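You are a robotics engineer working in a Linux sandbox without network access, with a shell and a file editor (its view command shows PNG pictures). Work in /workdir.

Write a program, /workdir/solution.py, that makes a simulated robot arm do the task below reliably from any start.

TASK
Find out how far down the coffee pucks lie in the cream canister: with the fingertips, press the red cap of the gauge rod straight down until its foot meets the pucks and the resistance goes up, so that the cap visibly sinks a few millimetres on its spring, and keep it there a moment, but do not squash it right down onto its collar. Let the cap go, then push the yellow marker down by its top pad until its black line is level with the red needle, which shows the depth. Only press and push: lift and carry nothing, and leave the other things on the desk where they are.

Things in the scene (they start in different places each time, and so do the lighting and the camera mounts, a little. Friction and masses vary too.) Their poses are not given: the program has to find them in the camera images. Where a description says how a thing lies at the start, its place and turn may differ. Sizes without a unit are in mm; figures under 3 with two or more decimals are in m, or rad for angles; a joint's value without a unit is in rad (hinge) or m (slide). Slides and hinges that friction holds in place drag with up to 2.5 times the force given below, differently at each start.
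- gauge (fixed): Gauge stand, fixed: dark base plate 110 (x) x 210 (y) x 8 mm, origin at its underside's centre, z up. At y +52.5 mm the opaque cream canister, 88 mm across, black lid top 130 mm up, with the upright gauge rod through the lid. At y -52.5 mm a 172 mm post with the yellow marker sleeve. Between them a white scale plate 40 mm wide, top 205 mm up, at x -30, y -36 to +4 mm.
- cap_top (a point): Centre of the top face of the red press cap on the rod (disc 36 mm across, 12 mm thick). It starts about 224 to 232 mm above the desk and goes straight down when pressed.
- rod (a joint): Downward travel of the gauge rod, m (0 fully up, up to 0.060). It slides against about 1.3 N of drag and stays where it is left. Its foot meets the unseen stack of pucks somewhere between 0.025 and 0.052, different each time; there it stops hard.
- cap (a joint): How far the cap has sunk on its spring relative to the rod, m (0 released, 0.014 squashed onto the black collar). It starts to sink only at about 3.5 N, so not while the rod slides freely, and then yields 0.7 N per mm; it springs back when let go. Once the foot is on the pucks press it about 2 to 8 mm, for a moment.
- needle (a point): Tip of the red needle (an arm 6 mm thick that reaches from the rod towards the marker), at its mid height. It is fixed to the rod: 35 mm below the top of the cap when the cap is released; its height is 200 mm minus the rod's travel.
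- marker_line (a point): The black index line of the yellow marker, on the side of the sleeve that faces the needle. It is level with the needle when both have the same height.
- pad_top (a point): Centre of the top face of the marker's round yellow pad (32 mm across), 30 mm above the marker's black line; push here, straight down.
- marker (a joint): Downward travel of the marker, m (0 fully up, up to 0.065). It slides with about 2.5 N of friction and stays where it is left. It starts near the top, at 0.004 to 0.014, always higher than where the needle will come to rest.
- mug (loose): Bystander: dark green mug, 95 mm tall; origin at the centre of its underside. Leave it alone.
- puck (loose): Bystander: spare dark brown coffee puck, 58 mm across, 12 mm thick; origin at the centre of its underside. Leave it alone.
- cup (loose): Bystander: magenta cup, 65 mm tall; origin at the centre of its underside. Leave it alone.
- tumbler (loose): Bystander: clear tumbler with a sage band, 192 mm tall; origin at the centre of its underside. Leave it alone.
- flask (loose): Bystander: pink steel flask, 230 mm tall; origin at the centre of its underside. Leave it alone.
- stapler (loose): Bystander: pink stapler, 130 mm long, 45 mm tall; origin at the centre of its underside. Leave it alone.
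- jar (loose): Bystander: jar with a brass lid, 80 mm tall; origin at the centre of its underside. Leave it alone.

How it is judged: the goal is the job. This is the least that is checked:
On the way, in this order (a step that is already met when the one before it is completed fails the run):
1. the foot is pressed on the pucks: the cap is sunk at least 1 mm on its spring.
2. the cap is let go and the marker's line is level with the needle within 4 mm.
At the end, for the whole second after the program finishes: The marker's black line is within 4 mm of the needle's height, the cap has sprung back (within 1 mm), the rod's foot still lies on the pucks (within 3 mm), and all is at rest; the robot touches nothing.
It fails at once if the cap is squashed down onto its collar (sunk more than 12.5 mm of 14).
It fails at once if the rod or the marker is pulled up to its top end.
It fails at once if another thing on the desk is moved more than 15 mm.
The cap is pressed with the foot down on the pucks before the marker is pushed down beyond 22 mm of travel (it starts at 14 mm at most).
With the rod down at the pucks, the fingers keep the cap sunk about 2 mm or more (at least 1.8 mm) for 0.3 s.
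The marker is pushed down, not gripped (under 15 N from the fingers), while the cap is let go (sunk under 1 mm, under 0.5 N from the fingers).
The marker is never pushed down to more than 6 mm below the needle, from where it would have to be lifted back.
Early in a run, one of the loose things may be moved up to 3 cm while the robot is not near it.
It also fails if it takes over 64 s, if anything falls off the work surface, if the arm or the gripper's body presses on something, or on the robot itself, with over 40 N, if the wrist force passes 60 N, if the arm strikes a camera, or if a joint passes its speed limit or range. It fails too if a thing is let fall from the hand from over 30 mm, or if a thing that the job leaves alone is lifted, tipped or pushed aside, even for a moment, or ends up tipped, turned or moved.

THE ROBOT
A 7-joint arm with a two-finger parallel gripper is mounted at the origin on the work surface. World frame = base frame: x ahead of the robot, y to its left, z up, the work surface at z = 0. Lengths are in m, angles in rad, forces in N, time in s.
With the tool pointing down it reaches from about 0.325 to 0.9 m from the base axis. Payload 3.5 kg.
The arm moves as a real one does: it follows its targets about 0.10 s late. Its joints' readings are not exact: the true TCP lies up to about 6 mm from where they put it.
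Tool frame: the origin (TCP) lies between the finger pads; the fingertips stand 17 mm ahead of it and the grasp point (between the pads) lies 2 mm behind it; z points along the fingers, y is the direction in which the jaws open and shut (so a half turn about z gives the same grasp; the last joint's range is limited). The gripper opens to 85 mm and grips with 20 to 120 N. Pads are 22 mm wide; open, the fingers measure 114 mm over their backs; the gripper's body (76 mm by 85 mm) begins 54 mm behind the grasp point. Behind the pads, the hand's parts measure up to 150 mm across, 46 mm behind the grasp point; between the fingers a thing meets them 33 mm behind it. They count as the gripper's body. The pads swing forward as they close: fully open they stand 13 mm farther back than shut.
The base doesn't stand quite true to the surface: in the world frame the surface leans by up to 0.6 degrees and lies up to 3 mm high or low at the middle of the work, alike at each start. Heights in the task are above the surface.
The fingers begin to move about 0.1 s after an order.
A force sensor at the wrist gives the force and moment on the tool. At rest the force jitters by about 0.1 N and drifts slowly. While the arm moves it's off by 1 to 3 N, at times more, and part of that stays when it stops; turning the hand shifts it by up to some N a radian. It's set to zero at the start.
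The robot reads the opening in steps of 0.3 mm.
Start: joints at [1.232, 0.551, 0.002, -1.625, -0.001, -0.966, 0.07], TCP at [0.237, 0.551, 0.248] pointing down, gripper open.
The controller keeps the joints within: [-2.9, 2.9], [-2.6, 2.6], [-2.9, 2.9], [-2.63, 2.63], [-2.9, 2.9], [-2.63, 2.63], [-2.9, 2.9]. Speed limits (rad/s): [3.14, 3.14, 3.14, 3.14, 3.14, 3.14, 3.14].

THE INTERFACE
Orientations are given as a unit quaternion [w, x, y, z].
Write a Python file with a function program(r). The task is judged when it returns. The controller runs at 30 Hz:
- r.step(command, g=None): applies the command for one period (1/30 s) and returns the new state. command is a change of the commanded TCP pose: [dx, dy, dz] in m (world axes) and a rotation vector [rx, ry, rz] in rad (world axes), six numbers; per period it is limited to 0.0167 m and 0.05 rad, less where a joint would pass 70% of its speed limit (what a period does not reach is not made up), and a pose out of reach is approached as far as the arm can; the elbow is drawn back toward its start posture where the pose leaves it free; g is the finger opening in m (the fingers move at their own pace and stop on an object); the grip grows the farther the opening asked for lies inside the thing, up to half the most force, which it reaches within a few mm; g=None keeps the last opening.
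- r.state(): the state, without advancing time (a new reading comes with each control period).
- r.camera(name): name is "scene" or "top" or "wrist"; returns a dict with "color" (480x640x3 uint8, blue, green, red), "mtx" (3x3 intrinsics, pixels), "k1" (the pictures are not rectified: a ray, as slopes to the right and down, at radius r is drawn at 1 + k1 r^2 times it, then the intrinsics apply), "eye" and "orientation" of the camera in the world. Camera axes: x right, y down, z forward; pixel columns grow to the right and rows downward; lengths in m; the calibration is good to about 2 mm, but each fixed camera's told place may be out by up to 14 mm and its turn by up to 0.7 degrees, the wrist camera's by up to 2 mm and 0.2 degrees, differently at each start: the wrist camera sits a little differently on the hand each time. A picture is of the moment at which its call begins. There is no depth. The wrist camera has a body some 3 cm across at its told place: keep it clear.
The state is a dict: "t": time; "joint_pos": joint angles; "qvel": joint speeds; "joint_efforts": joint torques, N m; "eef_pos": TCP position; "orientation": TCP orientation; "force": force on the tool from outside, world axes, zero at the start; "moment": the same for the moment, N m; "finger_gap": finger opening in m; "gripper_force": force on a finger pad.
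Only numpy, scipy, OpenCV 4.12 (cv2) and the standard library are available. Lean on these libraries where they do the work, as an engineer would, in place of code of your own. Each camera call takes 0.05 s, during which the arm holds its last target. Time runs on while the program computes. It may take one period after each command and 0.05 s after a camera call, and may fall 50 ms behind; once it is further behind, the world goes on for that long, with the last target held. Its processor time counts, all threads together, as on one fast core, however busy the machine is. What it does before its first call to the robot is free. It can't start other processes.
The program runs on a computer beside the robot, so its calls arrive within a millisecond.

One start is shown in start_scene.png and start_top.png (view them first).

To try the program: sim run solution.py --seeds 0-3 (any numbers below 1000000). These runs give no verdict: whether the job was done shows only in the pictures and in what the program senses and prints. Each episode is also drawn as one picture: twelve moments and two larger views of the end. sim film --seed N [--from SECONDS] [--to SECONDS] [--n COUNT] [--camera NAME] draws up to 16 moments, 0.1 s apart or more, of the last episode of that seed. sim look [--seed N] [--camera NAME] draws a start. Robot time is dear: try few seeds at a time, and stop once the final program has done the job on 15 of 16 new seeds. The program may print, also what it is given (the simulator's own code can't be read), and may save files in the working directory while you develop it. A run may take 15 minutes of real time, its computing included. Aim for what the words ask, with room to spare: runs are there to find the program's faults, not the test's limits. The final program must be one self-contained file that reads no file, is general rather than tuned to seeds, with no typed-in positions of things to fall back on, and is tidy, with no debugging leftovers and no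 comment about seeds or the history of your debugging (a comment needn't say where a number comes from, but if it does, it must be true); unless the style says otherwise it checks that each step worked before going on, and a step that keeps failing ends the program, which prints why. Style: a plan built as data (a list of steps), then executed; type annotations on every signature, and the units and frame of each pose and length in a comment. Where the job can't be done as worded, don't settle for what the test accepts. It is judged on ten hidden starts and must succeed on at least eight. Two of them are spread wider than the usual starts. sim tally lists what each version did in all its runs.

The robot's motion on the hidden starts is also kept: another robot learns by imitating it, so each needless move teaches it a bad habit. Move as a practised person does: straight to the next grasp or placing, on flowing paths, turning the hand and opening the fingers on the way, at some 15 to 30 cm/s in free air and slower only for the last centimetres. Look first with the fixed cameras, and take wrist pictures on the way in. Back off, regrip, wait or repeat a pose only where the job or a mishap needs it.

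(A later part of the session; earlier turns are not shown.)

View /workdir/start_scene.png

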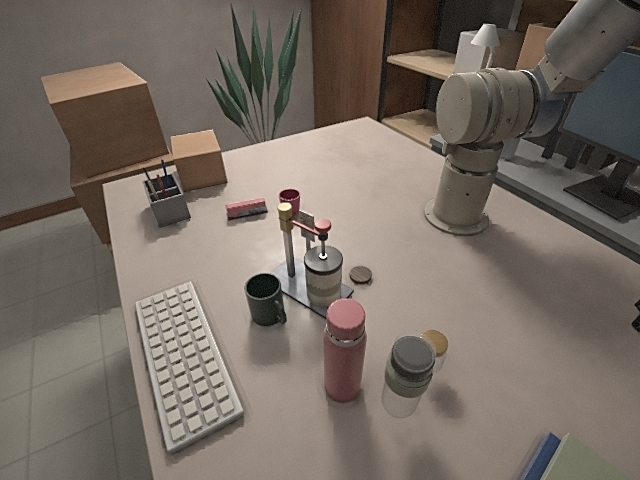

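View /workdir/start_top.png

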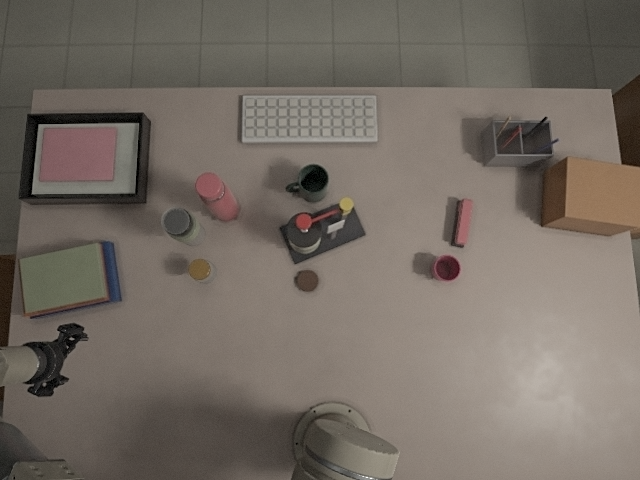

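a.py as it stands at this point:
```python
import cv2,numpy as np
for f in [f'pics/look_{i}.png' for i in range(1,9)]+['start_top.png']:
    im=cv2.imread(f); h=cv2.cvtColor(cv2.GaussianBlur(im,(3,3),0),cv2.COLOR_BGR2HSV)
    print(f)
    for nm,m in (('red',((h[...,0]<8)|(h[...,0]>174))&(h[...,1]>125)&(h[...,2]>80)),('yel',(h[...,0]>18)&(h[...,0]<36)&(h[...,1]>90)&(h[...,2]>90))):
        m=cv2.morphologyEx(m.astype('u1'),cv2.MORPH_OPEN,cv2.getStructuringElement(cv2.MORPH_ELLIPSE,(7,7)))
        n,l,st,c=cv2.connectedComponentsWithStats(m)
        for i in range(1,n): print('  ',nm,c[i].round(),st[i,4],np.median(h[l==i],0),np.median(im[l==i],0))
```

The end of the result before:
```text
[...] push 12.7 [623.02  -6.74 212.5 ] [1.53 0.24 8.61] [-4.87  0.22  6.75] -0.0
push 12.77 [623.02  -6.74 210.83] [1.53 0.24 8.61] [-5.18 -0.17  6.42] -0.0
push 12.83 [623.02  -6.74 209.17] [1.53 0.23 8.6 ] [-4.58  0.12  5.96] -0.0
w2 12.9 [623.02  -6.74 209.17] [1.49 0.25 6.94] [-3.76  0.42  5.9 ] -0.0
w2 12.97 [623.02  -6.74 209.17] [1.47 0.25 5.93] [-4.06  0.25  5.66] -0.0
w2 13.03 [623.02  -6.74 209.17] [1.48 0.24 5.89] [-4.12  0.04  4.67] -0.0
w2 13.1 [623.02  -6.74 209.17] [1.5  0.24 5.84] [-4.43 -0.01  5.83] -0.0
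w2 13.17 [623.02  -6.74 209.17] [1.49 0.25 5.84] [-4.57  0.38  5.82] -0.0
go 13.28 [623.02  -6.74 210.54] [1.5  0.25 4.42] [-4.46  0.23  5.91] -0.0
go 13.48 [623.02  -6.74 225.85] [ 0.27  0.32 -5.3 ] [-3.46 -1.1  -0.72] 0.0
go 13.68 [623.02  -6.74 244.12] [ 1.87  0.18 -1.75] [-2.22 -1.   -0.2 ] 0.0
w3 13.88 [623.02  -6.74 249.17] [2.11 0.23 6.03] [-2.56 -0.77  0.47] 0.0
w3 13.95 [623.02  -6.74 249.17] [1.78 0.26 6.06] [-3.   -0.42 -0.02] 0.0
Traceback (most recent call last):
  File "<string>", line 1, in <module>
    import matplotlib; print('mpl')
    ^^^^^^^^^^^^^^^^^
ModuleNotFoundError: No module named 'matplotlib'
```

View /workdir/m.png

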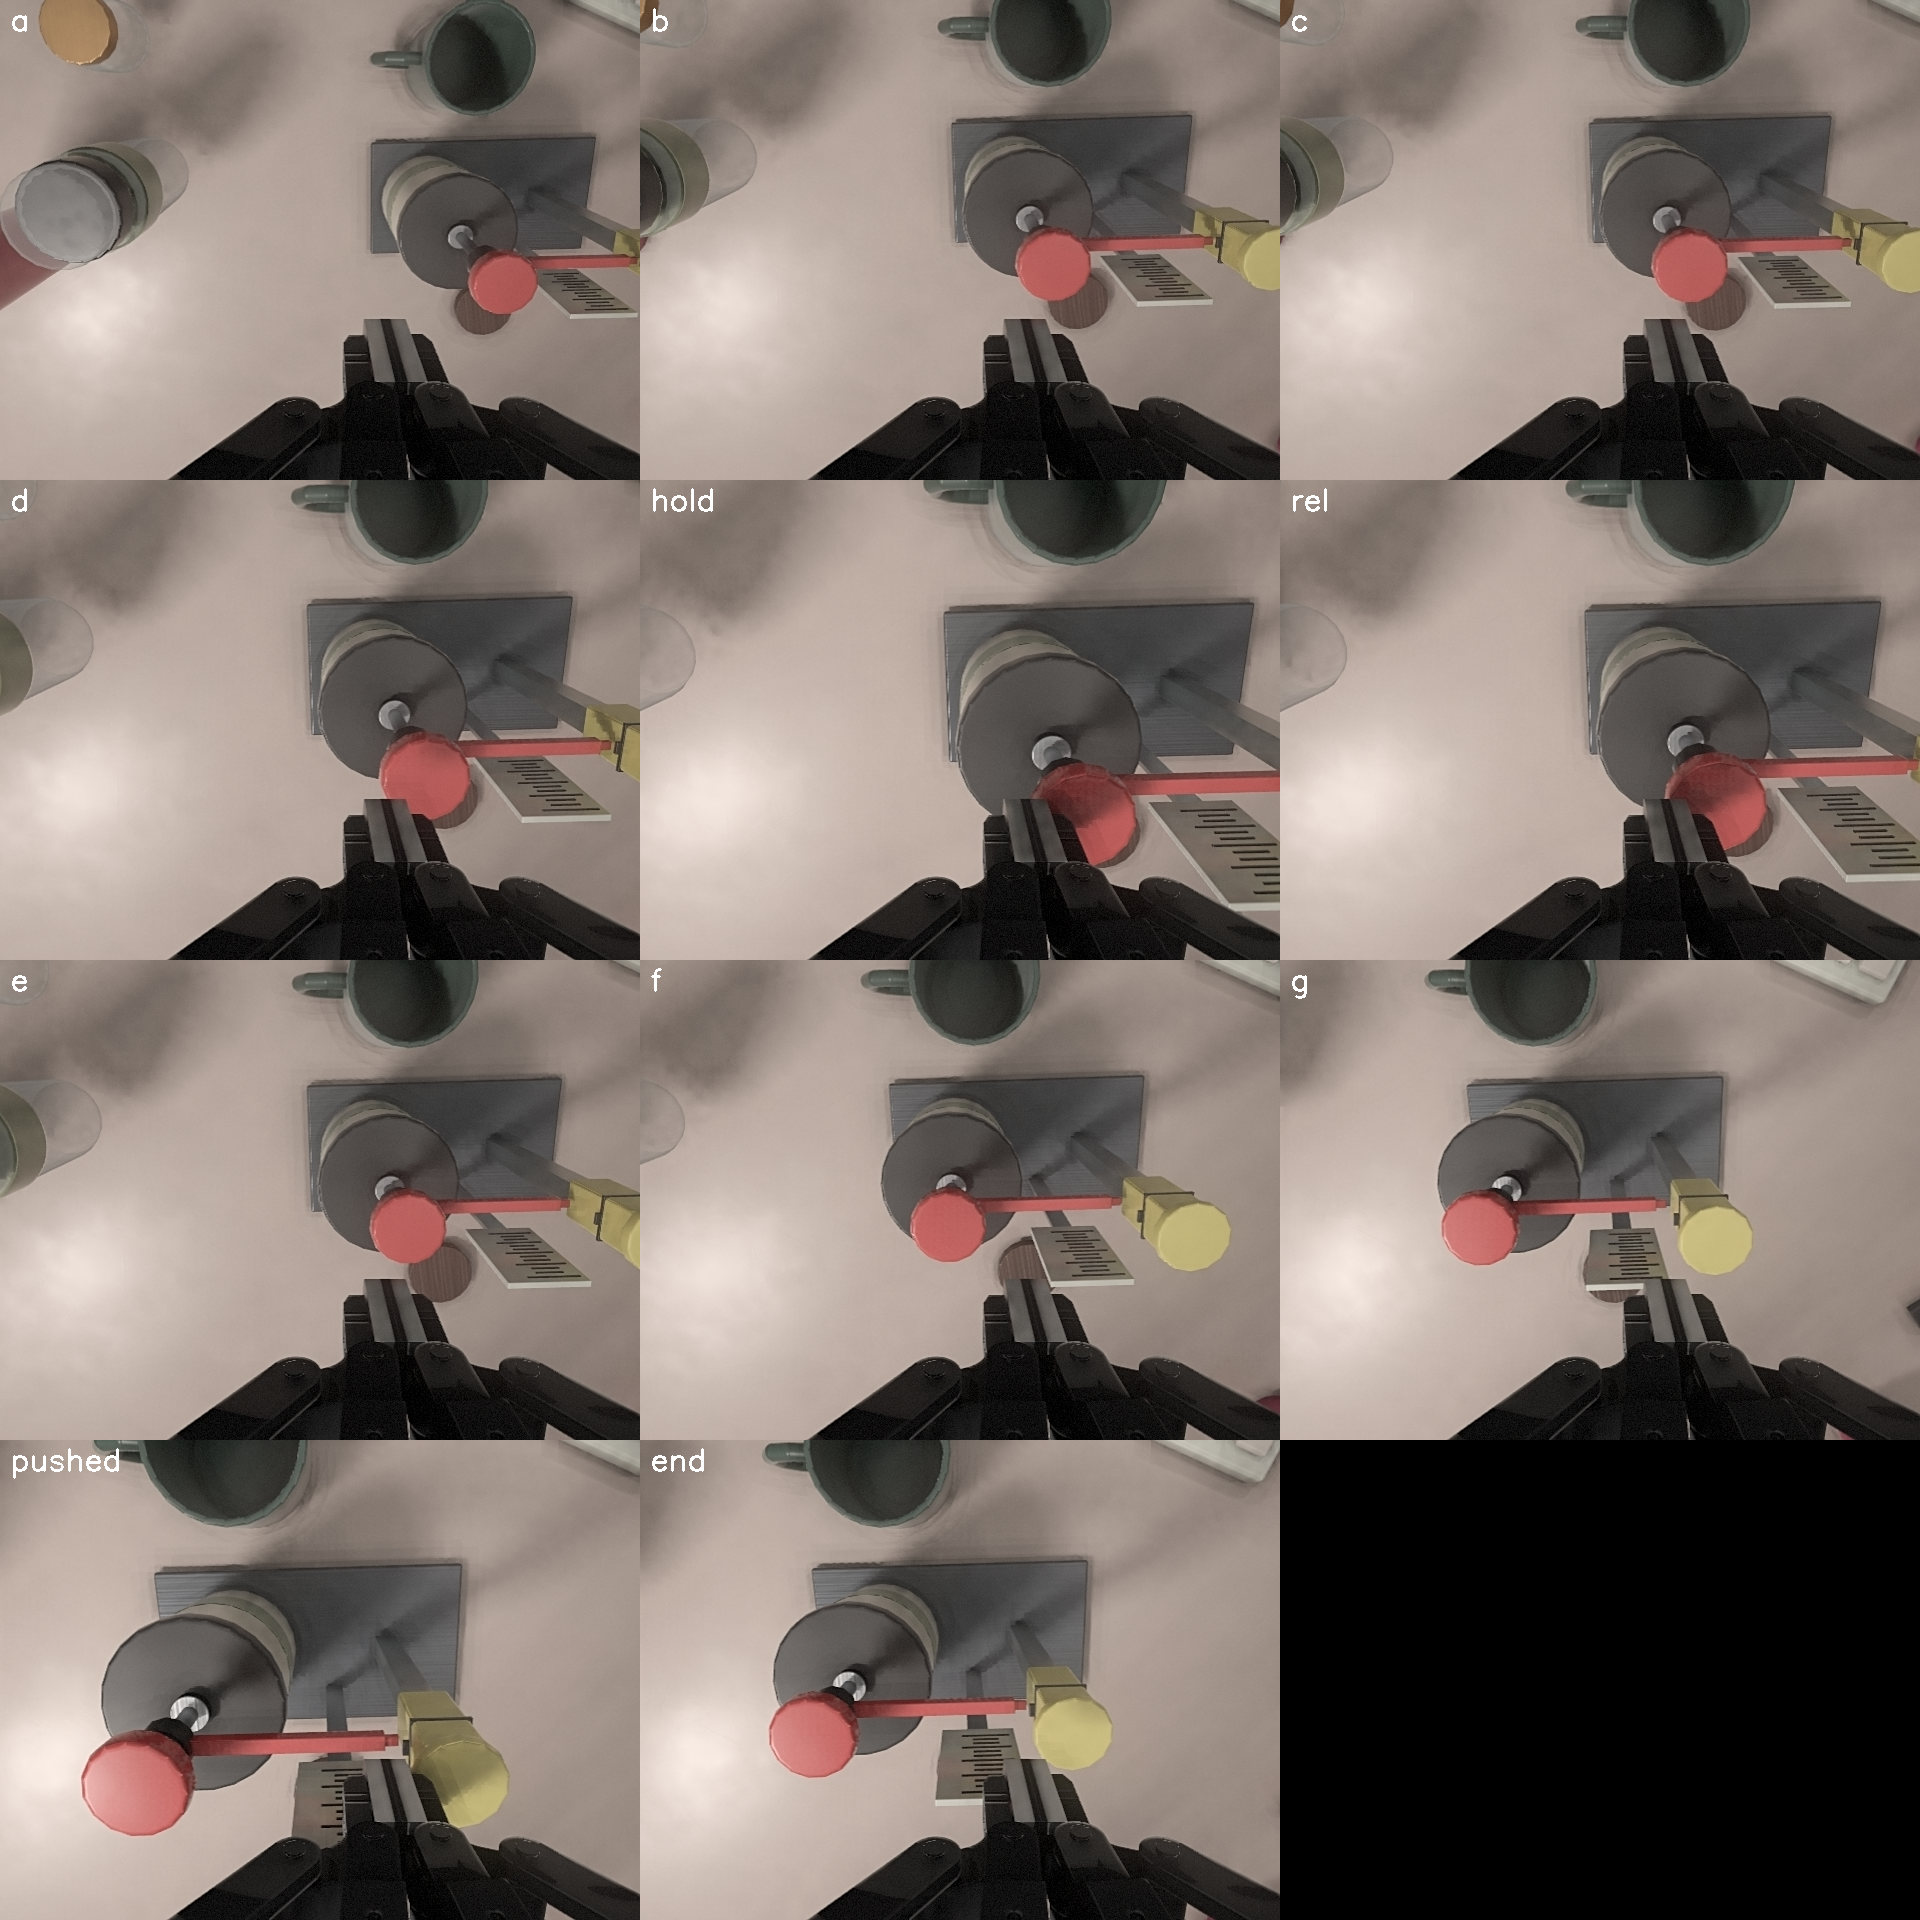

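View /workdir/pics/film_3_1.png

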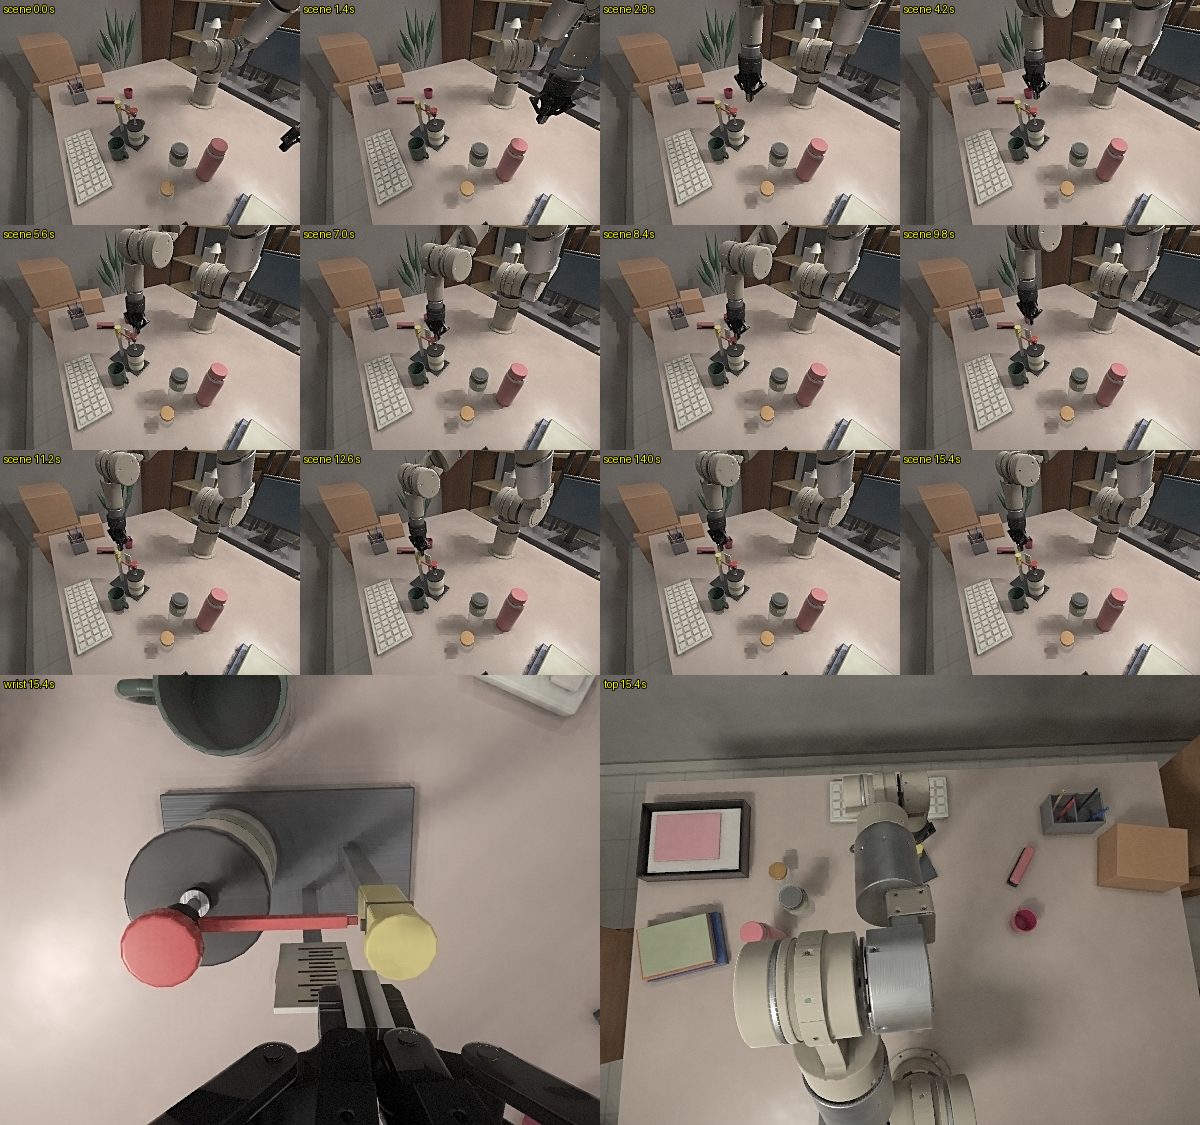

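```bash
cd /workdir; cat > solution.py <<'E'
"""Read the puck gauge: press its rod onto the pucks, then set the marker to the needle.

The top camera finds the gauge and wrist pictures taken on the way in refine the cap and
the pad. The shut fingertips press the cap under force control. The height at which the
cap stops following them back up gives the needle's height, and so the depth to which the
pad is pushed. A last wrist picture checks the marker against the needle.

Units are m, rad, N and s. "World" is the robot's base frame (z up). "Gauge" axes are the
stand's: y from the marker to the rod, z up, x away from the scale plate.
"""
from __future__ import annotations

from dataclasses import dataclass, field
from typing import Any, Callable

import cv2
import numpy as np
from scipy.integrate import cumulative_trapezoid
from scipy.interpolate import BPoly
from scipy.ndimage import map_coordinates, maximum_filter
from scipy.optimize import least_squares
from scipy.spatial.transform import Rotation

Array = np.ndarray
UP = np.array([0.0, 0.0, 1.0])  # unit vector, world

# The gauge.
SPACING = 0.105  # m, from the rod's axis to the marker's, along gauge y
CAP_START_Z = 0.228  # m, world z of the cap's top at the start, mid range
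PAD_START_Z = 0.221  # m, world z of the pad's top at the start, mid range
NEEDLE_BELOW_CAP = 0.035  # m, vertical, from the released cap's top
LINE_BELOW_PAD = 0.030  # m, vertical, from the pad's top
ROD_STROKE = 0.060  # m, vertical
SPRING_PRELOAD = 3.5  # N at which the cap starts to sink
SPRING_RATE = 700.0  # N/m

# The robot.
PERIOD = 1 / 30  # s
LAG = 0.095  # s by which the arm trails its target
TIP_AHEAD = 0.017  # m, from the TCP to the shut fingertips, along tool z

# Motion.
TRAVEL_SPEED = 0.28  # m/s in free air
LOOK_SPEED = 0.16  # m/s while a wrist picture is taken
TOUCH_SPEED = 0.04  # m/s near and on the cap and the pad
RELEASE_SPEED = 0.03  # m/s while the cap springs back
ACCELERATION = 0.7  # m/s^2, along the path and across it
STANDOFF = 0.008  # m above a top face, where the slow approach begins
LOOK_OFFSET = np.array([-0.020, 0.035, 0.065])  # m, gauge axes, cap's top to fingertips
HOP_HEIGHT = 0.028  # m, fingertips above the pad, half way from the cap
CLEAR_HEIGHT = 0.050  # m, fingertips above the pad at the end

# Pressing and pushing.
SINK = 0.005  # m by which the cap is to sink on its spring
MIN_SINK = 0.0025  # m, the least sink accepted as a press
HOLD_TIME = 0.6  # s
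PRESS_GAIN = 0.007  # m/s of descent per N of force still missing
PUSH_GAIN = 4.5  # m/s of descent per m still to go
PUSH_FORCE_LIMIT = 12.0  # N
LEVEL_TOLERANCE = 0.003  # m, vertical, between the marker's line and the needle
ATTEMPTS = 3


class StepFailed(Exception):
    """A step's check did not pass; the message says why."""


class JobLost(Exception):
    """Something that trying again cannot mend; the message says what."""


# ---------------------------------------------------------------- seeing


@dataclass(frozen=True)
class Disc:
    """A level, coloured disc: the cap or the pad."""

    name: str
    radius: float  # m
    thickness: float  # m, vertical
    channels: tuple[int, int]  # its colour shows as the first BGR channel minus the second


CAP = Disc("red cap", 0.018, 0.012, (2, 1))
PAD = Disc("yellow pad", 0.016, 0.006, (1, 0))


class PlanView:
    """A picture redrawn as if its camera looked straight down: world x right, world y up."""

    def __init__(self, shot: dict[str, Any], centre: Array, half_width: float, pixel: float) -> None:
        """centre: m, world. half_width and pixel: m, in the level plane through centre."""
        self.eye = np.asarray(shot["eye"])  # m, world
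        self.centre = centre
        self.pixel = pixel
        self.middle = round(half_width / pixel)  # column and row of centre
        offset = (centre - self.eye) / pixel
        intrinsics = np.array([[-offset[2], 0.0, self.middle - offset[0]],
                               [0.0, -offset[2], self.middle + offset[1]],
                               [0.0, 0.0, 1.0]])
        turn = np.diag([1.0, -1.0, -1.0]) @ rotation_of(shot["orientation"]).as_matrix()
        maps = cv2.initUndistortRectifyMap(shot["mtx"], np.array([shot["k1"], 0.0, 0.0, 0.0]), turn,
                                           intrinsics, (2 * self.middle + 1,) * 2, cv2.CV_32FC1)
        self.image = cv2.remap(shot["color"], *maps, cv2.INTER_LINEAR).astype(np.float32)

    def colour(self, disc: Disc) -> Array:
        """How strongly each pixel shows the disc's colour, in grey levels."""
        more, less = disc.channels
        return np.maximum(self.image[..., more] - self.image[..., less], 0.0)

    def to_world(self, pixels: Array, z: float) -> Array:
        """Where the rays of pixels (column, row) reach world height z (m): xy, m, world."""
        in_plane = self.centre[:2] + (pixels - self.middle) * [self.pixel, -self.pixel]
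        stretch = (self.eye[2] - z) / (self.eye[2] - self.centre[2])
        return self.eye[:2] + (in_plane - self.eye[:2]) * stretch

    def sample(self, image: Array, points: Array) -> Array:
        """The values of an image of this view at points (..., 3; m, world)."""
        stretch = (self.eye[2] - self.centre[2]) / (self.eye[2] - points[..., 2:])
        in_plane = self.eye[:2] + (points[..., :2] - self.eye[:2]) * stretch
        offset = (in_plane - self.centre[:2]) / self.pixel
        return map_coordinates(image, [self.middle - offset[..., 1], self.middle + offset[..., 0]], order=1)

    def blobs(self, disc: Disc, count: int) -> tuple[Array, Array]:
        """The strongest spots of the disc's colour and size: pixels, and contrasts in grey levels."""
        radius = disc.radius / self.pixel
        reach = int(1.5 * radius)
        distance = np.hypot(*np.mgrid[-reach:reach + 1, -reach:reach + 1])
        inside = distance <= 0.9 * radius
        around = (distance > 1.1 * radius) & (distance <= reach)
        contrast = cv2.filter2D(self.colour(disc), -1, inside / inside.sum() - around / around.sum())
        rows, columns = np.nonzero((contrast == maximum_filter(contrast, reach)) & (contrast > 12.0))
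        best = np.argsort(-contrast[rows, columns])[:count]
        return np.column_stack([columns, rows])[best], contrast[rows, columns][best]


def rotation_of(quaternion: Array) -> Rotation:
    """The rotation of a [w, x, y, z] quaternion."""
    return Rotation.from_quat(quaternion, scalar_first=True)


def unit(vector: Array) -> Array:
    """The vector scaled to length one."""
    return vector / np.linalg.norm(vector)


def find_gauge(shot: dict[str, Any]) -> tuple[Array, Array]:
    """Rough tops of the cap and the pad (m, world) from a fixed camera.

    They are a red and a yellow spot the right distance apart, with the red needle between.
    """
    reach_middle = np.array([0.55, 0.0, CAP_START_Z])  # m, world
    view = PlanView(shot, reach_middle, half_width=0.5, pixel=0.002)
    red = view.colour(CAP)
    pads = list(zip(*view.blobs(PAD, 8)))
    best_score, best = 0.0, None
    for cap_pixel, cap_contrast in zip(*view.blobs(CAP, 16)):
        cap = np.append(view.to_world(cap_pixel, CAP_START_Z), CAP_START_Z)
        for pad_pixel, pad_contrast in pads:
            pad = np.append(view.to_world(pad_pixel, PAD_START_Z), PAD_START_Z)
            along = (pad - cap) * [1, 1, 0]
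            if abs(np.linalg.norm(along) - SPACING) > 0.015:
                continue
            needle = cap - NEEDLE_BELOW_CAP * UP + np.outer(np.linspace(0.3, 0.7, 9), along)
            sideways = np.outer(np.linspace(-0.014, 0.014, 15), np.cross(unit(along), UP))  # m, world
            profile = np.median(view.sample(red, needle[:, None] + sideways), axis=0)
            needle_contrast = profile.max() - max(profile[0], profile[-1])
            score = cap_contrast * pad_contrast * needle_contrast
            if needle_contrast > 12.0 and score > best_score:
                best_score, best = score, (cap, pad)
    if best is None:
        raise StepFailed("no red cap with a needle and a yellow pad beside it is in view")
    return best


def fit_disc(shot: dict[str, Any], disc: Disc, guess: Array) -> Array:
    """The centre of a disc's top face from its outline in a wrist picture; guess and result: m, world."""
    view = PlanView(shot, guess, half_width=0.06, pixel=0.0005)
    spots, _ = view.blobs(disc, 1)
    if not len(spots):
        raise StepFailed(f"the {disc.name} is not in the wrist picture")
    colour = cv2.GaussianBlur(view.colour(disc), (0, 0), 0.8)
    radius = disc.radius / view.pixel
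    rows, columns = np.indices(colour.shape)
    face = np.hypot(columns - spots[0, 0], rows - spots[0, 1]) < 0.8 * radius
    mask = (colour > 0.55 * np.median(colour[face])).astype(np.uint8)
    contours, _ = cv2.findContours(mask, cv2.RETR_EXTERNAL, cv2.CHAIN_APPROX_NONE)
    outline = np.vstack(contours)[:, 0]
    outline = outline[np.abs(np.linalg.norm(outline - spots[0], axis=1) - radius) < 0.4 * radius]
    if len(outline) < 2 * radius:
        raise StepFailed(f"the {disc.name} shows too little outline")

    def misses(top: Array) -> Array:
        """By how many pixels each outline ray passes wide of a disc with this top (m, world)."""
        upper = view.to_world(outline, top[2]) - top[:2]
        run = view.to_world(outline, top[2] - disc.thickness) - top[:2] - upper
        share = np.clip(-np.sum(upper * run, axis=1) / (np.sum(run * run, axis=1) + 1e-12), 0.0, 1.0)
        nearest = np.linalg.norm(upper + share[:, None] * run, axis=1)
        return (nearest - disc.radius) / view.pixel + 0.5  # outline pixels lie just inside the edge

    top = np.append(view.to_world(spots[0], guess[2]), guess[2])
    for loss, scale in (("cauchy", 1.5), ("arctan", 1.2)):
        top = least_squares(misses, top, loss=loss, f_scale=scale, x_scale=0.001, ftol=1e-4, max_nfev=20).x
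    on_rim = np.count_nonzero(np.abs(misses(top)) < 1.2)
    if on_rim < 2.2 * radius or abs(top[2] - guess[2]) > 0.025:
        raise StepFailed(f"the outline in the wrist picture does not fit the {disc.name}")
    return top


def needle_height(shot: dict[str, Any], cap: Array, pad: Array) -> float:
    """World z (m) at which the needle points at the marker's axis; cap, pad: their tops, m, world."""
    along = (pad - cap) * [1, 1, 0]
    root = cap - NEEDLE_BELOW_CAP * UP  # m, world
    view = PlanView(shot, root + along / 2, half_width=0.05, pixel=0.0005)
    stations = root + np.outer(np.linspace(0.3, 0.72, 30), along)  # m, world
    sideways = np.outer(np.linspace(-0.015, 0.015, 121), np.cross(unit(along), UP))  # m, world
    points = stations[:, None] + sideways
    red = view.sample(view.colour(CAP), points)
    on_needle = red > 0.55 * np.median(red.max(axis=1))
    widths = on_needle.sum(axis=1) * np.linalg.norm(sideways[1] - sideways[0])  # m
    clean = (widths > 0.004) & (widths < 0.012)
    if clean.sum() < 15:
        raise StepFailed("the needle is not clear in the wrist picture")
    middles = np.array([row[on].mean(axis=0) for row, on in zip(points[clean], on_needle[clean])])
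    line = cv2.fitLine(middles.astype(np.float32) * 1000, cv2.DIST_HUBER, 0.2, 1e-3, 1e-4).ravel()
    normal = np.cross(line[:3], line[3:] / 1000 - view.eye)  # of the plane through eye and needle
    return float(view.eye[2] - normal[:2] @ (pad - view.eye)[:2] / normal[2])
E
cat > off.py <<'E'
import pickle,sys,time,numpy as np,cv2,dataclasses
import solution as S
np.set_printoptions(precision=1,suppress=True,linewidth=200)
for f,zr in (('data/e1.pkl',.2027),('data/e2.pkl',None)):
    log,pics=pickle.load(open(f,'rb'))
    t=time.time();cap,pad=S.find_gauge(pics[0][3]);print(cap*1e3,pad*1e3,time.time()-t)
    try:print('scene',np.array(S.find_gauge(pics[1][3]))*1e3)
    except Exception as e:print(e)
    for tg in('press','rel','push'):print(tg,[(round(s['eef_pos'][2]*1e3-17,1).item(),round(s['force'][2],1).item()) for g,p,s in log if g==tg])
    zh=[s['eef_pos'][2] for g,p,s in log if g=='hold'][-1]-.017; zp=[s['eef_pos'][2] for g,p,s in log if g=='w2'][-1]-.017
    print('hold',zh,'pushed',zp)
    for tag,n,s,c in pics:
        if n!='wrist':continue
        if tag=='hold':cap[2]=zh+.005
        if tag=='pushed':pad[2]=zp
        o=[]
        for d,g in((S.CAP,cap),(S.PAD,pad)):
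            t=time.time()
            try:o.append(S.fit_disc(c,d,g))
            except S.StepFailed as e:o.append(None)
            t=time.time()-t
        print(tag,[None if x is None else x*1e3 for x in o],round(t,3),end=' ')
        if o[0] is not None and o[1] is not None:
            try:z=S.needle_height(c,*o);print('sp %.1f needle %.1f cap-needle %.1f level %.1f'%(np.linalg.norm((o[0]-o[1])[:2])*1e3,z*1e3,(o[0][2]-z)*1e3,(o[1][2]-.03-z)*1e3),end='')
            except S.StepFailed as e:print(e,end='')
        print()
        if tag=='end':cv2.imwrite(f[-6:-4]+'.png',cv2.resize(c['color'][200:360,290:500],None,fx=4.5,fy=4.5,interpolation=cv2.INTER_CUBIC))
cv2.imwrite('m.png',np.hstack([cv2.imread('e1.png'),cv2.imread('e2.png')]))
E
python3 off.py
```

View /workdir/m.png

```text
[584.  90. 228.] [626.3  -6.3 221. ] 0.12327122688293457
scene [[608.   86.  228. ]
 [647.3 -15.2 221. ]]
press [(252.9, -0.5), (252.9, 0.0), (253.0, 0.4), (252.9, 0.4), (252.3, 0.4), (251.5, 0.2), (250.7, 0.2), (249.8, -0.2), (248.8, 0.3), (247.9, 0.1), (247.0, 0.0), (246.1, -0.1), (245.2, -0.2), (244.3, 0.1), (243.4, -0.1), (242.6, 0.2), (241.7, -0.1), (240.9, -0.2), (240.1, 0.1), (239.2, 0.1), (238.4, 0.4), (237.5, 0.4), (236.7, -0.2), (235.9, 0.0), (235.0, -0.1), (234.2, -0.2), (233.4, 0.1), (232.5, -0.1), (231.7, -0.0), (230.9, 0.1), (230.0, 0.1), (229.2, -0.1), (228.4, -0.1), (227.5, -0.1), (226.7, 0.2), (225.9, 0.4), (225.0, 0.2), (224.2, 1.1), (223.5, 1.0), (222.7, 1.0), (221.9, 1.4), (221.0, 1.0), (220.1, 1.3), (219.3, 0.8), (218.4, 0.7), (217.6, 0.6), (216.7, 1.4), (215.9, 1.3), (215.0, 0.8), (214.2, 0.9), (213.4, 1.0), (212.5, 1.0), (211.7, 0.8), (210.9, 1.1), (210.0, 1.6), (209.2, 1.3), (208.4, 1.4), (207.5, 1.3), (206.7, 0.4), (205.8, 0.5), (205.0, 0.9), (204.2, 0.8), (203.3, 1.0), (202.5, 3.9), (201.9, 4.3), (201.2, 4.7), (200.5, 5.2), (199.7, 5.8)]
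rel [(196.7, 7.5), (196.8, 7.5), (196.9, 7.2), (197.2, 7.0), (197.8, 6.2), (198.6, 5.6), (199.4, 5.4), (200.3, 4.5), (201.1, 3.9), (201.9, 3.1), (202.7, 2.2), (203.5, -0.3), (204.2, 0.1), (205.1, -0.2), (206.0, 0.3), (207.1, 0.1), (208.0, -0.2), (209.0, -0.4), (210.0, -0.1), (210.9, -0.1), (211.8, -0.3), (212.7, -0.4)]
push [(243.8, -0.2), (243.0, -0.2), (242.6, 0.0), (242.3, 0.2), (241.9, 0.1), (241.3, 0.4), (240.5, 0.3), (239.6, -0.1), (238.8, -0.1), (237.8, 0.0), (236.9, 0.2), (236.0, -0.2), (235.2, -0.3), (234.3, -0.3), (233.4, -0.1), (232.6, 0.0), (231.7, -0.3), (230.9, -0.0), (230.1, 0.0), (229.2, -0.4), (228.4, -0.3), (227.5, -0.3), (226.7, 0.1), (225.9, -0.0), (225.0, 0.4), (224.2, 0.2), (223.4, 0.4), (222.5, 0.3), (221.7, 0.1), (220.9, -0.3), (220.0, 0.2), (219.2, -0.1), (218.4, -0.5), (217.5, -0.2), (216.7, -0.3), (216.0, 5.3), (215.6, 6.2), (215.1, 5.9), (214.3, 6.6), (213.4, 6.0), (212.5, 5.7), (211.7, 6.3), (210.8, 6.3), (210.0, 6.5), (209.2, 6.4), (208.3, 6.2), (207.5, 6.3), (206.6, 6.4), (205.8, 6.6), (204.9, 6.5), (204.1, 6.8), (203.3, 6.5), (202.4, 6.4), (201.6, 6.1), (200.8, 6.0)]
hold 0.19672850947711973 pushed 0.1980066093247541
a [None, None] 0.016 
b [array([587. ,  61.8, 204.9]), None] 0.04 
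c [array([587.5,  62.6, 206.5]), None] 0.034 
d [array([586.9,  62.6, 208.9]), None] 0.053 
hold [array([589.4,  64. , 187.9]), None] 0.011 
rel [array([589.9,  64.9, 194.9]), None] 0.014 
e [array([587.1,  62.4, 184.2]), None] 0.066 
f [array([584.7,  66.3, 182.7]), array([632.5, -33.2, 214. ])] 0.029 sp 110.4 needle 160.4 cap-needle 22.3 level 23.6
g [array([581.9,  71.2, 181.6]), array([632.2, -29.8, 216.2])] 0.032 sp 112.9 needle 164.1 cap-needle 17.4 level 22.1
pushed [array([584.2,  71.6, 191.3]), array([632.9, -28.8, 201.6])] 0.032 sp 111.6 needle 166.9 cap-needle 24.4 level 4.7
end [array([582.9,  71.5, 186.2]), array([631.5, -30.2, 197.1])] 0.028 sp 112.7 needle 162.7 cap-needle 23.5 level 4.4
[492. -92. 228.] [ 455.1 -191.6  221. ] 0.06993341445922852
no red cap with a needle and a yellow pad beside it is in view
press [(253.0, -0.6), (252.9, -0.3), (252.9, 0.3), (252.5, 0.4), (251.8, -0.7), (251.0, -0.8), (250.4, -0.3), (249.7, -0.3), (248.9, -0.1), (248.0, -0.3), (247.1, -0.5), (246.2, -0.1), (245.3, -0.0), (244.4, -0.4), (243.5, -0.3), (242.7, -0.3), (241.8, 0.1), (240.9, 0.2), (240.1, 0.0), (239.2, -0.1), (238.4, 0.1), (237.6, 0.1), (236.7, 0.1), (235.9, 0.1), (235.0, -0.3), (234.2, 0.3), (233.4, 0.2), (232.5, 0.5), (231.7, 0.0), (230.9, 0.2), (230.0, 0.1), (229.2, 0.1), (228.4, -0.2), (227.5, 0.0), (226.7, 1.9), (226.0, 2.4), (225.2, 2.3), (224.4, 2.0), (223.6, 1.9), (222.7, 2.1), (221.8, 1.8), (221.0, 1.9), (220.1, 2.0), (219.3, 1.7), (218.4, 1.7), (217.6, 1.9), (216.7, 1.8), (215.9, 1.9), (215.0, 2.1), (214.2, 1.8), (213.4, 2.0), (212.5, 1.7), (211.7, 1.8), (210.9, 1.8), (210.0, 1.6), (209.2, 1.6), (208.4, 1.7), (207.5, 1.7), (206.7, 1.7), (205.8, 2.2), (205.0, 2.5), (204.2, 2.2), (203.3, 2.4), (202.5, 2.0), (201.7, 2.0), (200.8, 2.0), (200.0, 2.0), (199.2, 2.1), (198.3, 2.1), (197.5, 2.0), (196.7, 2.2), (195.8, 2.2), (195.0, 2.5), (194.2, 2.2), (193.3, 1.6), (192.5, 2.1), (191.7, 1.9), (190.8, 2.3), (190.0, 2.0), (189.2, 2.0), (188.3, 2.2), (187.5,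 2.3), (186.7, 2.2), (185.9, 3.8), (185.1, 4.6), (184.4, 4.8), (183.6, 5.4)]
rel [(180.8, 7.4), (180.8, 7.1), (180.9, 6.7), (181.3, 6.3), (181.9, 5.9), (182.7, 5.2), (183.6, 4.0), (184.4, 3.7), (185.3, 3.6), (186.1, 3.2), (187.0, 0.2), (187.8, -0.3), (188.7, -0.4), (189.6, -0.5), (190.6, -0.0), (191.5, -0.4), (192.5, -0.2), (193.4, -0.1), (194.3, -0.5), (195.2, -0.4), (196.1, -0.7), (196.9, -0.4)]
push [(243.9, -0.7), (243.1, -0.4), (242.6, -0.0), (242.3, 0.5), (241.8, 0.4), (241.1, 0.4), (240.3, 0.1), (239.5, 0.5), (238.7, 0.4), (237.8, 0.5), (236.9, 0.3), (236.0, 0.0), (235.1, -0.1), (234.3, -0.2), (233.4, -0.6), (232.6, -0.6), (231.7, 0.1), (230.9, 0.2), (230.0, 0.2), (229.2, 0.2), (228.4, 0.0), (227.7, 4.7), (227.1, 5.4), (226.4, 5.4), (225.5, 5.1), (224.6, 4.7), (223.7, 4.7), (222.8, 4.7), (222.0, 4.7), (221.1, 5.2), (220.2, 5.1), (219.3, 5.5), (218.5, 5.1), (217.6, 5.2), (216.8, 5.1), (215.9, 5.4), (215.1, 5.6), (214.2, 4.9), (213.4, 5.0), (212.5, 5.1), (211.7, 4.9), (210.9, 4.8), (210.0, 4.8), (209.2, 5.2), (208.3, 5.2), (207.5, 5.4), (206.7, 4.9), (205.8, 5.0), (205.0, 5.0), (204.2, 5.3), (203.3, 4.9), (202.5, 4.9), (201.7, 5.2), (200.8, 4.9), (200.0, 5.1), (199.2, 5.1), (198.3, 4.9), (197.5, 5.0), (196.7, 5.0), (195.8, 5.2), (195.0, 5.0), (194.2, 4.8), (193.3, 4.9), (192.5, 4.6), (191.7, 5.0), (190.8, 5.2), (190.0, 4.7), (189.1, 5.2), (188.3, 4.8), (187.5, 5.4), (186.7, 4.9), (185.8, 4.8), (185.0, 5.2), (184.2, 5.1)]
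hold 0.18076189783330693 pushed 0.18155877283477168
a [array([ 466.3, -102.2,  207.5]), None] 0.037 
b [array([465.9, -96.7, 209.7]), array([ 430.2, -199.8,  218.3])] 0.04 sp 109.1 needle 184.3 cap-needle 25.4 level 4.1
c [array([466.3, -96.1, 211.3]), array([ 431.9, -198.4,  220.9])] 0.031 sp 108.0 needle 187.2 cap-needle 24.0 level 3.6
d [array([478. , -97.3, 235.4]), None] 0.042 
hold [None, None] 0.009 
rel [None, None] 0.008 
e [array([465.3, -96.4, 166.9]), None] 0.039 
f [array([466.9, -93.1, 167.2]), array([ 432.2, -196.9,  221.1])] 0.028 sp 109.4 needle 147.4 cap-needle 19.8 level 43.6
g [array([467.1, -86.7, 163.4]), None] 0.03 
pushed [array([467.6, -84.8, 171.2]), None] 0.044 
end [array([467.8, -85.4, 168. ]), None] 0.052
```

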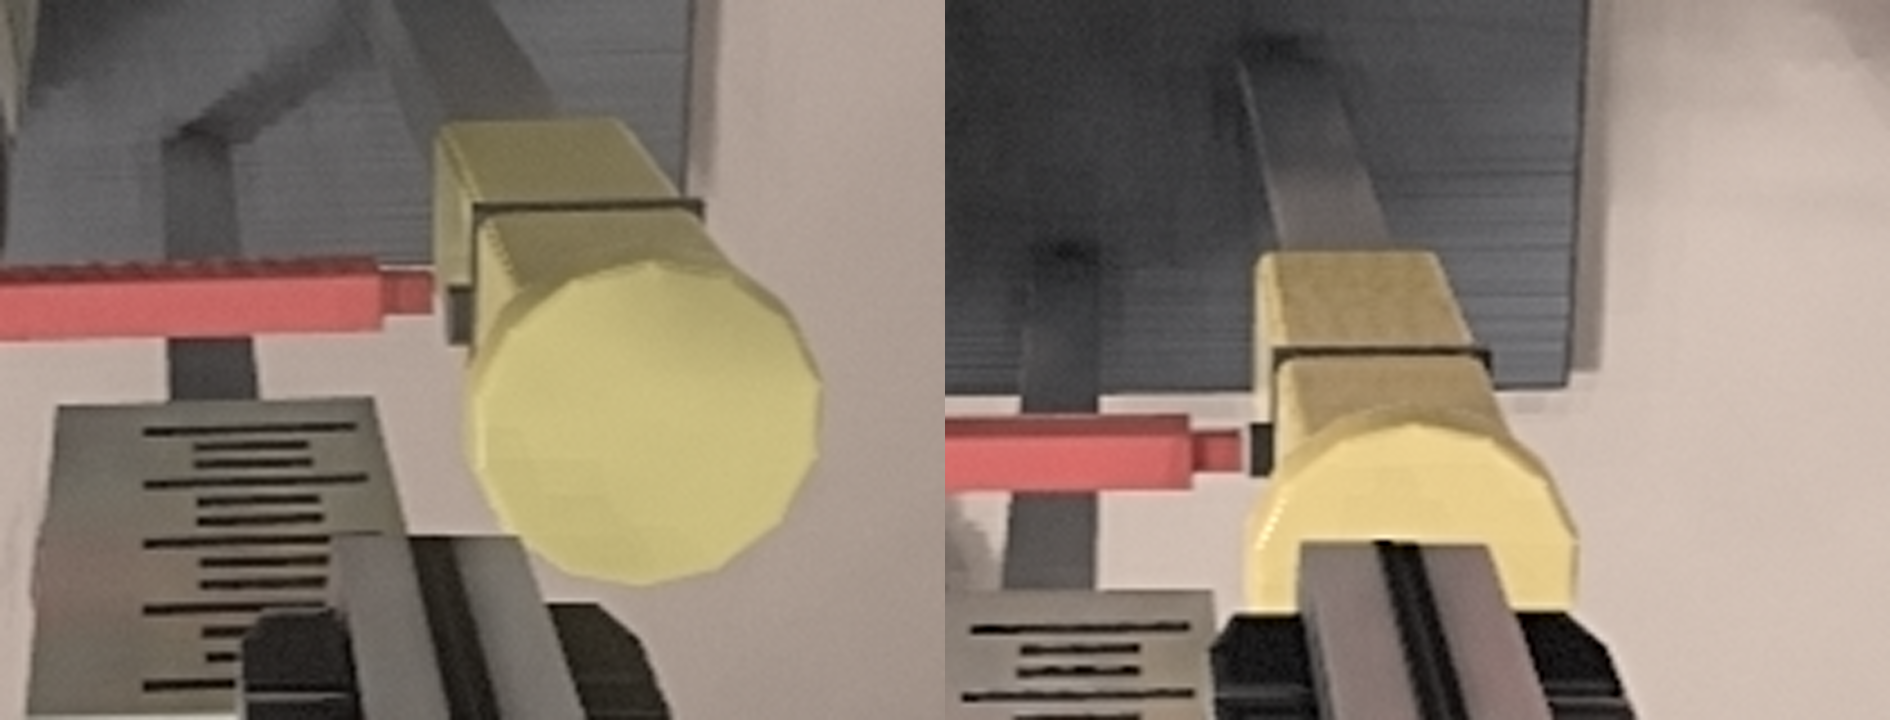

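```bash
cd /workdir; cat > ov.py <<'E'
import pickle,numpy as np,cv2
import solution as S
out=[]
for f,tag,disc,g in (('e1','c',S.CAP,[.587,.066,.2245]),('e2','f',S.CAP,[.467,-.093,.1865]),('e2','f',S.PAD,[.432,-.197,.228])):
    log,pics=pickle.load(open(f'data/{f}.pkl','rb'))
    c=[p[3] for p in pics if p[0]==tag and p[1]=='wrist'][0];g=np.array(g)
    v=S.PlanView(c,g,.032,.0001)
    a=v.image.astype('u1');b=cv2.cvtColor(np.clip(v.colour(disc)*2,0,255).astype('u1'),cv2.COLOR_GRAY2BGR)
    for k in range(20,640,50):cv2.line(a,(k,0),(k,10),(0,0,0));cv2.line(a,(0,k),(10,k),(0,0,0))
    cv2.circle(b,(320,320),int(disc.radius/.0001),(0,255,0))
    out.append(np.vstack([a,b]))
cv2.imwrite('m.png',np.hstack(out))
E
python3 ov.py
```

View /workdir/m.png

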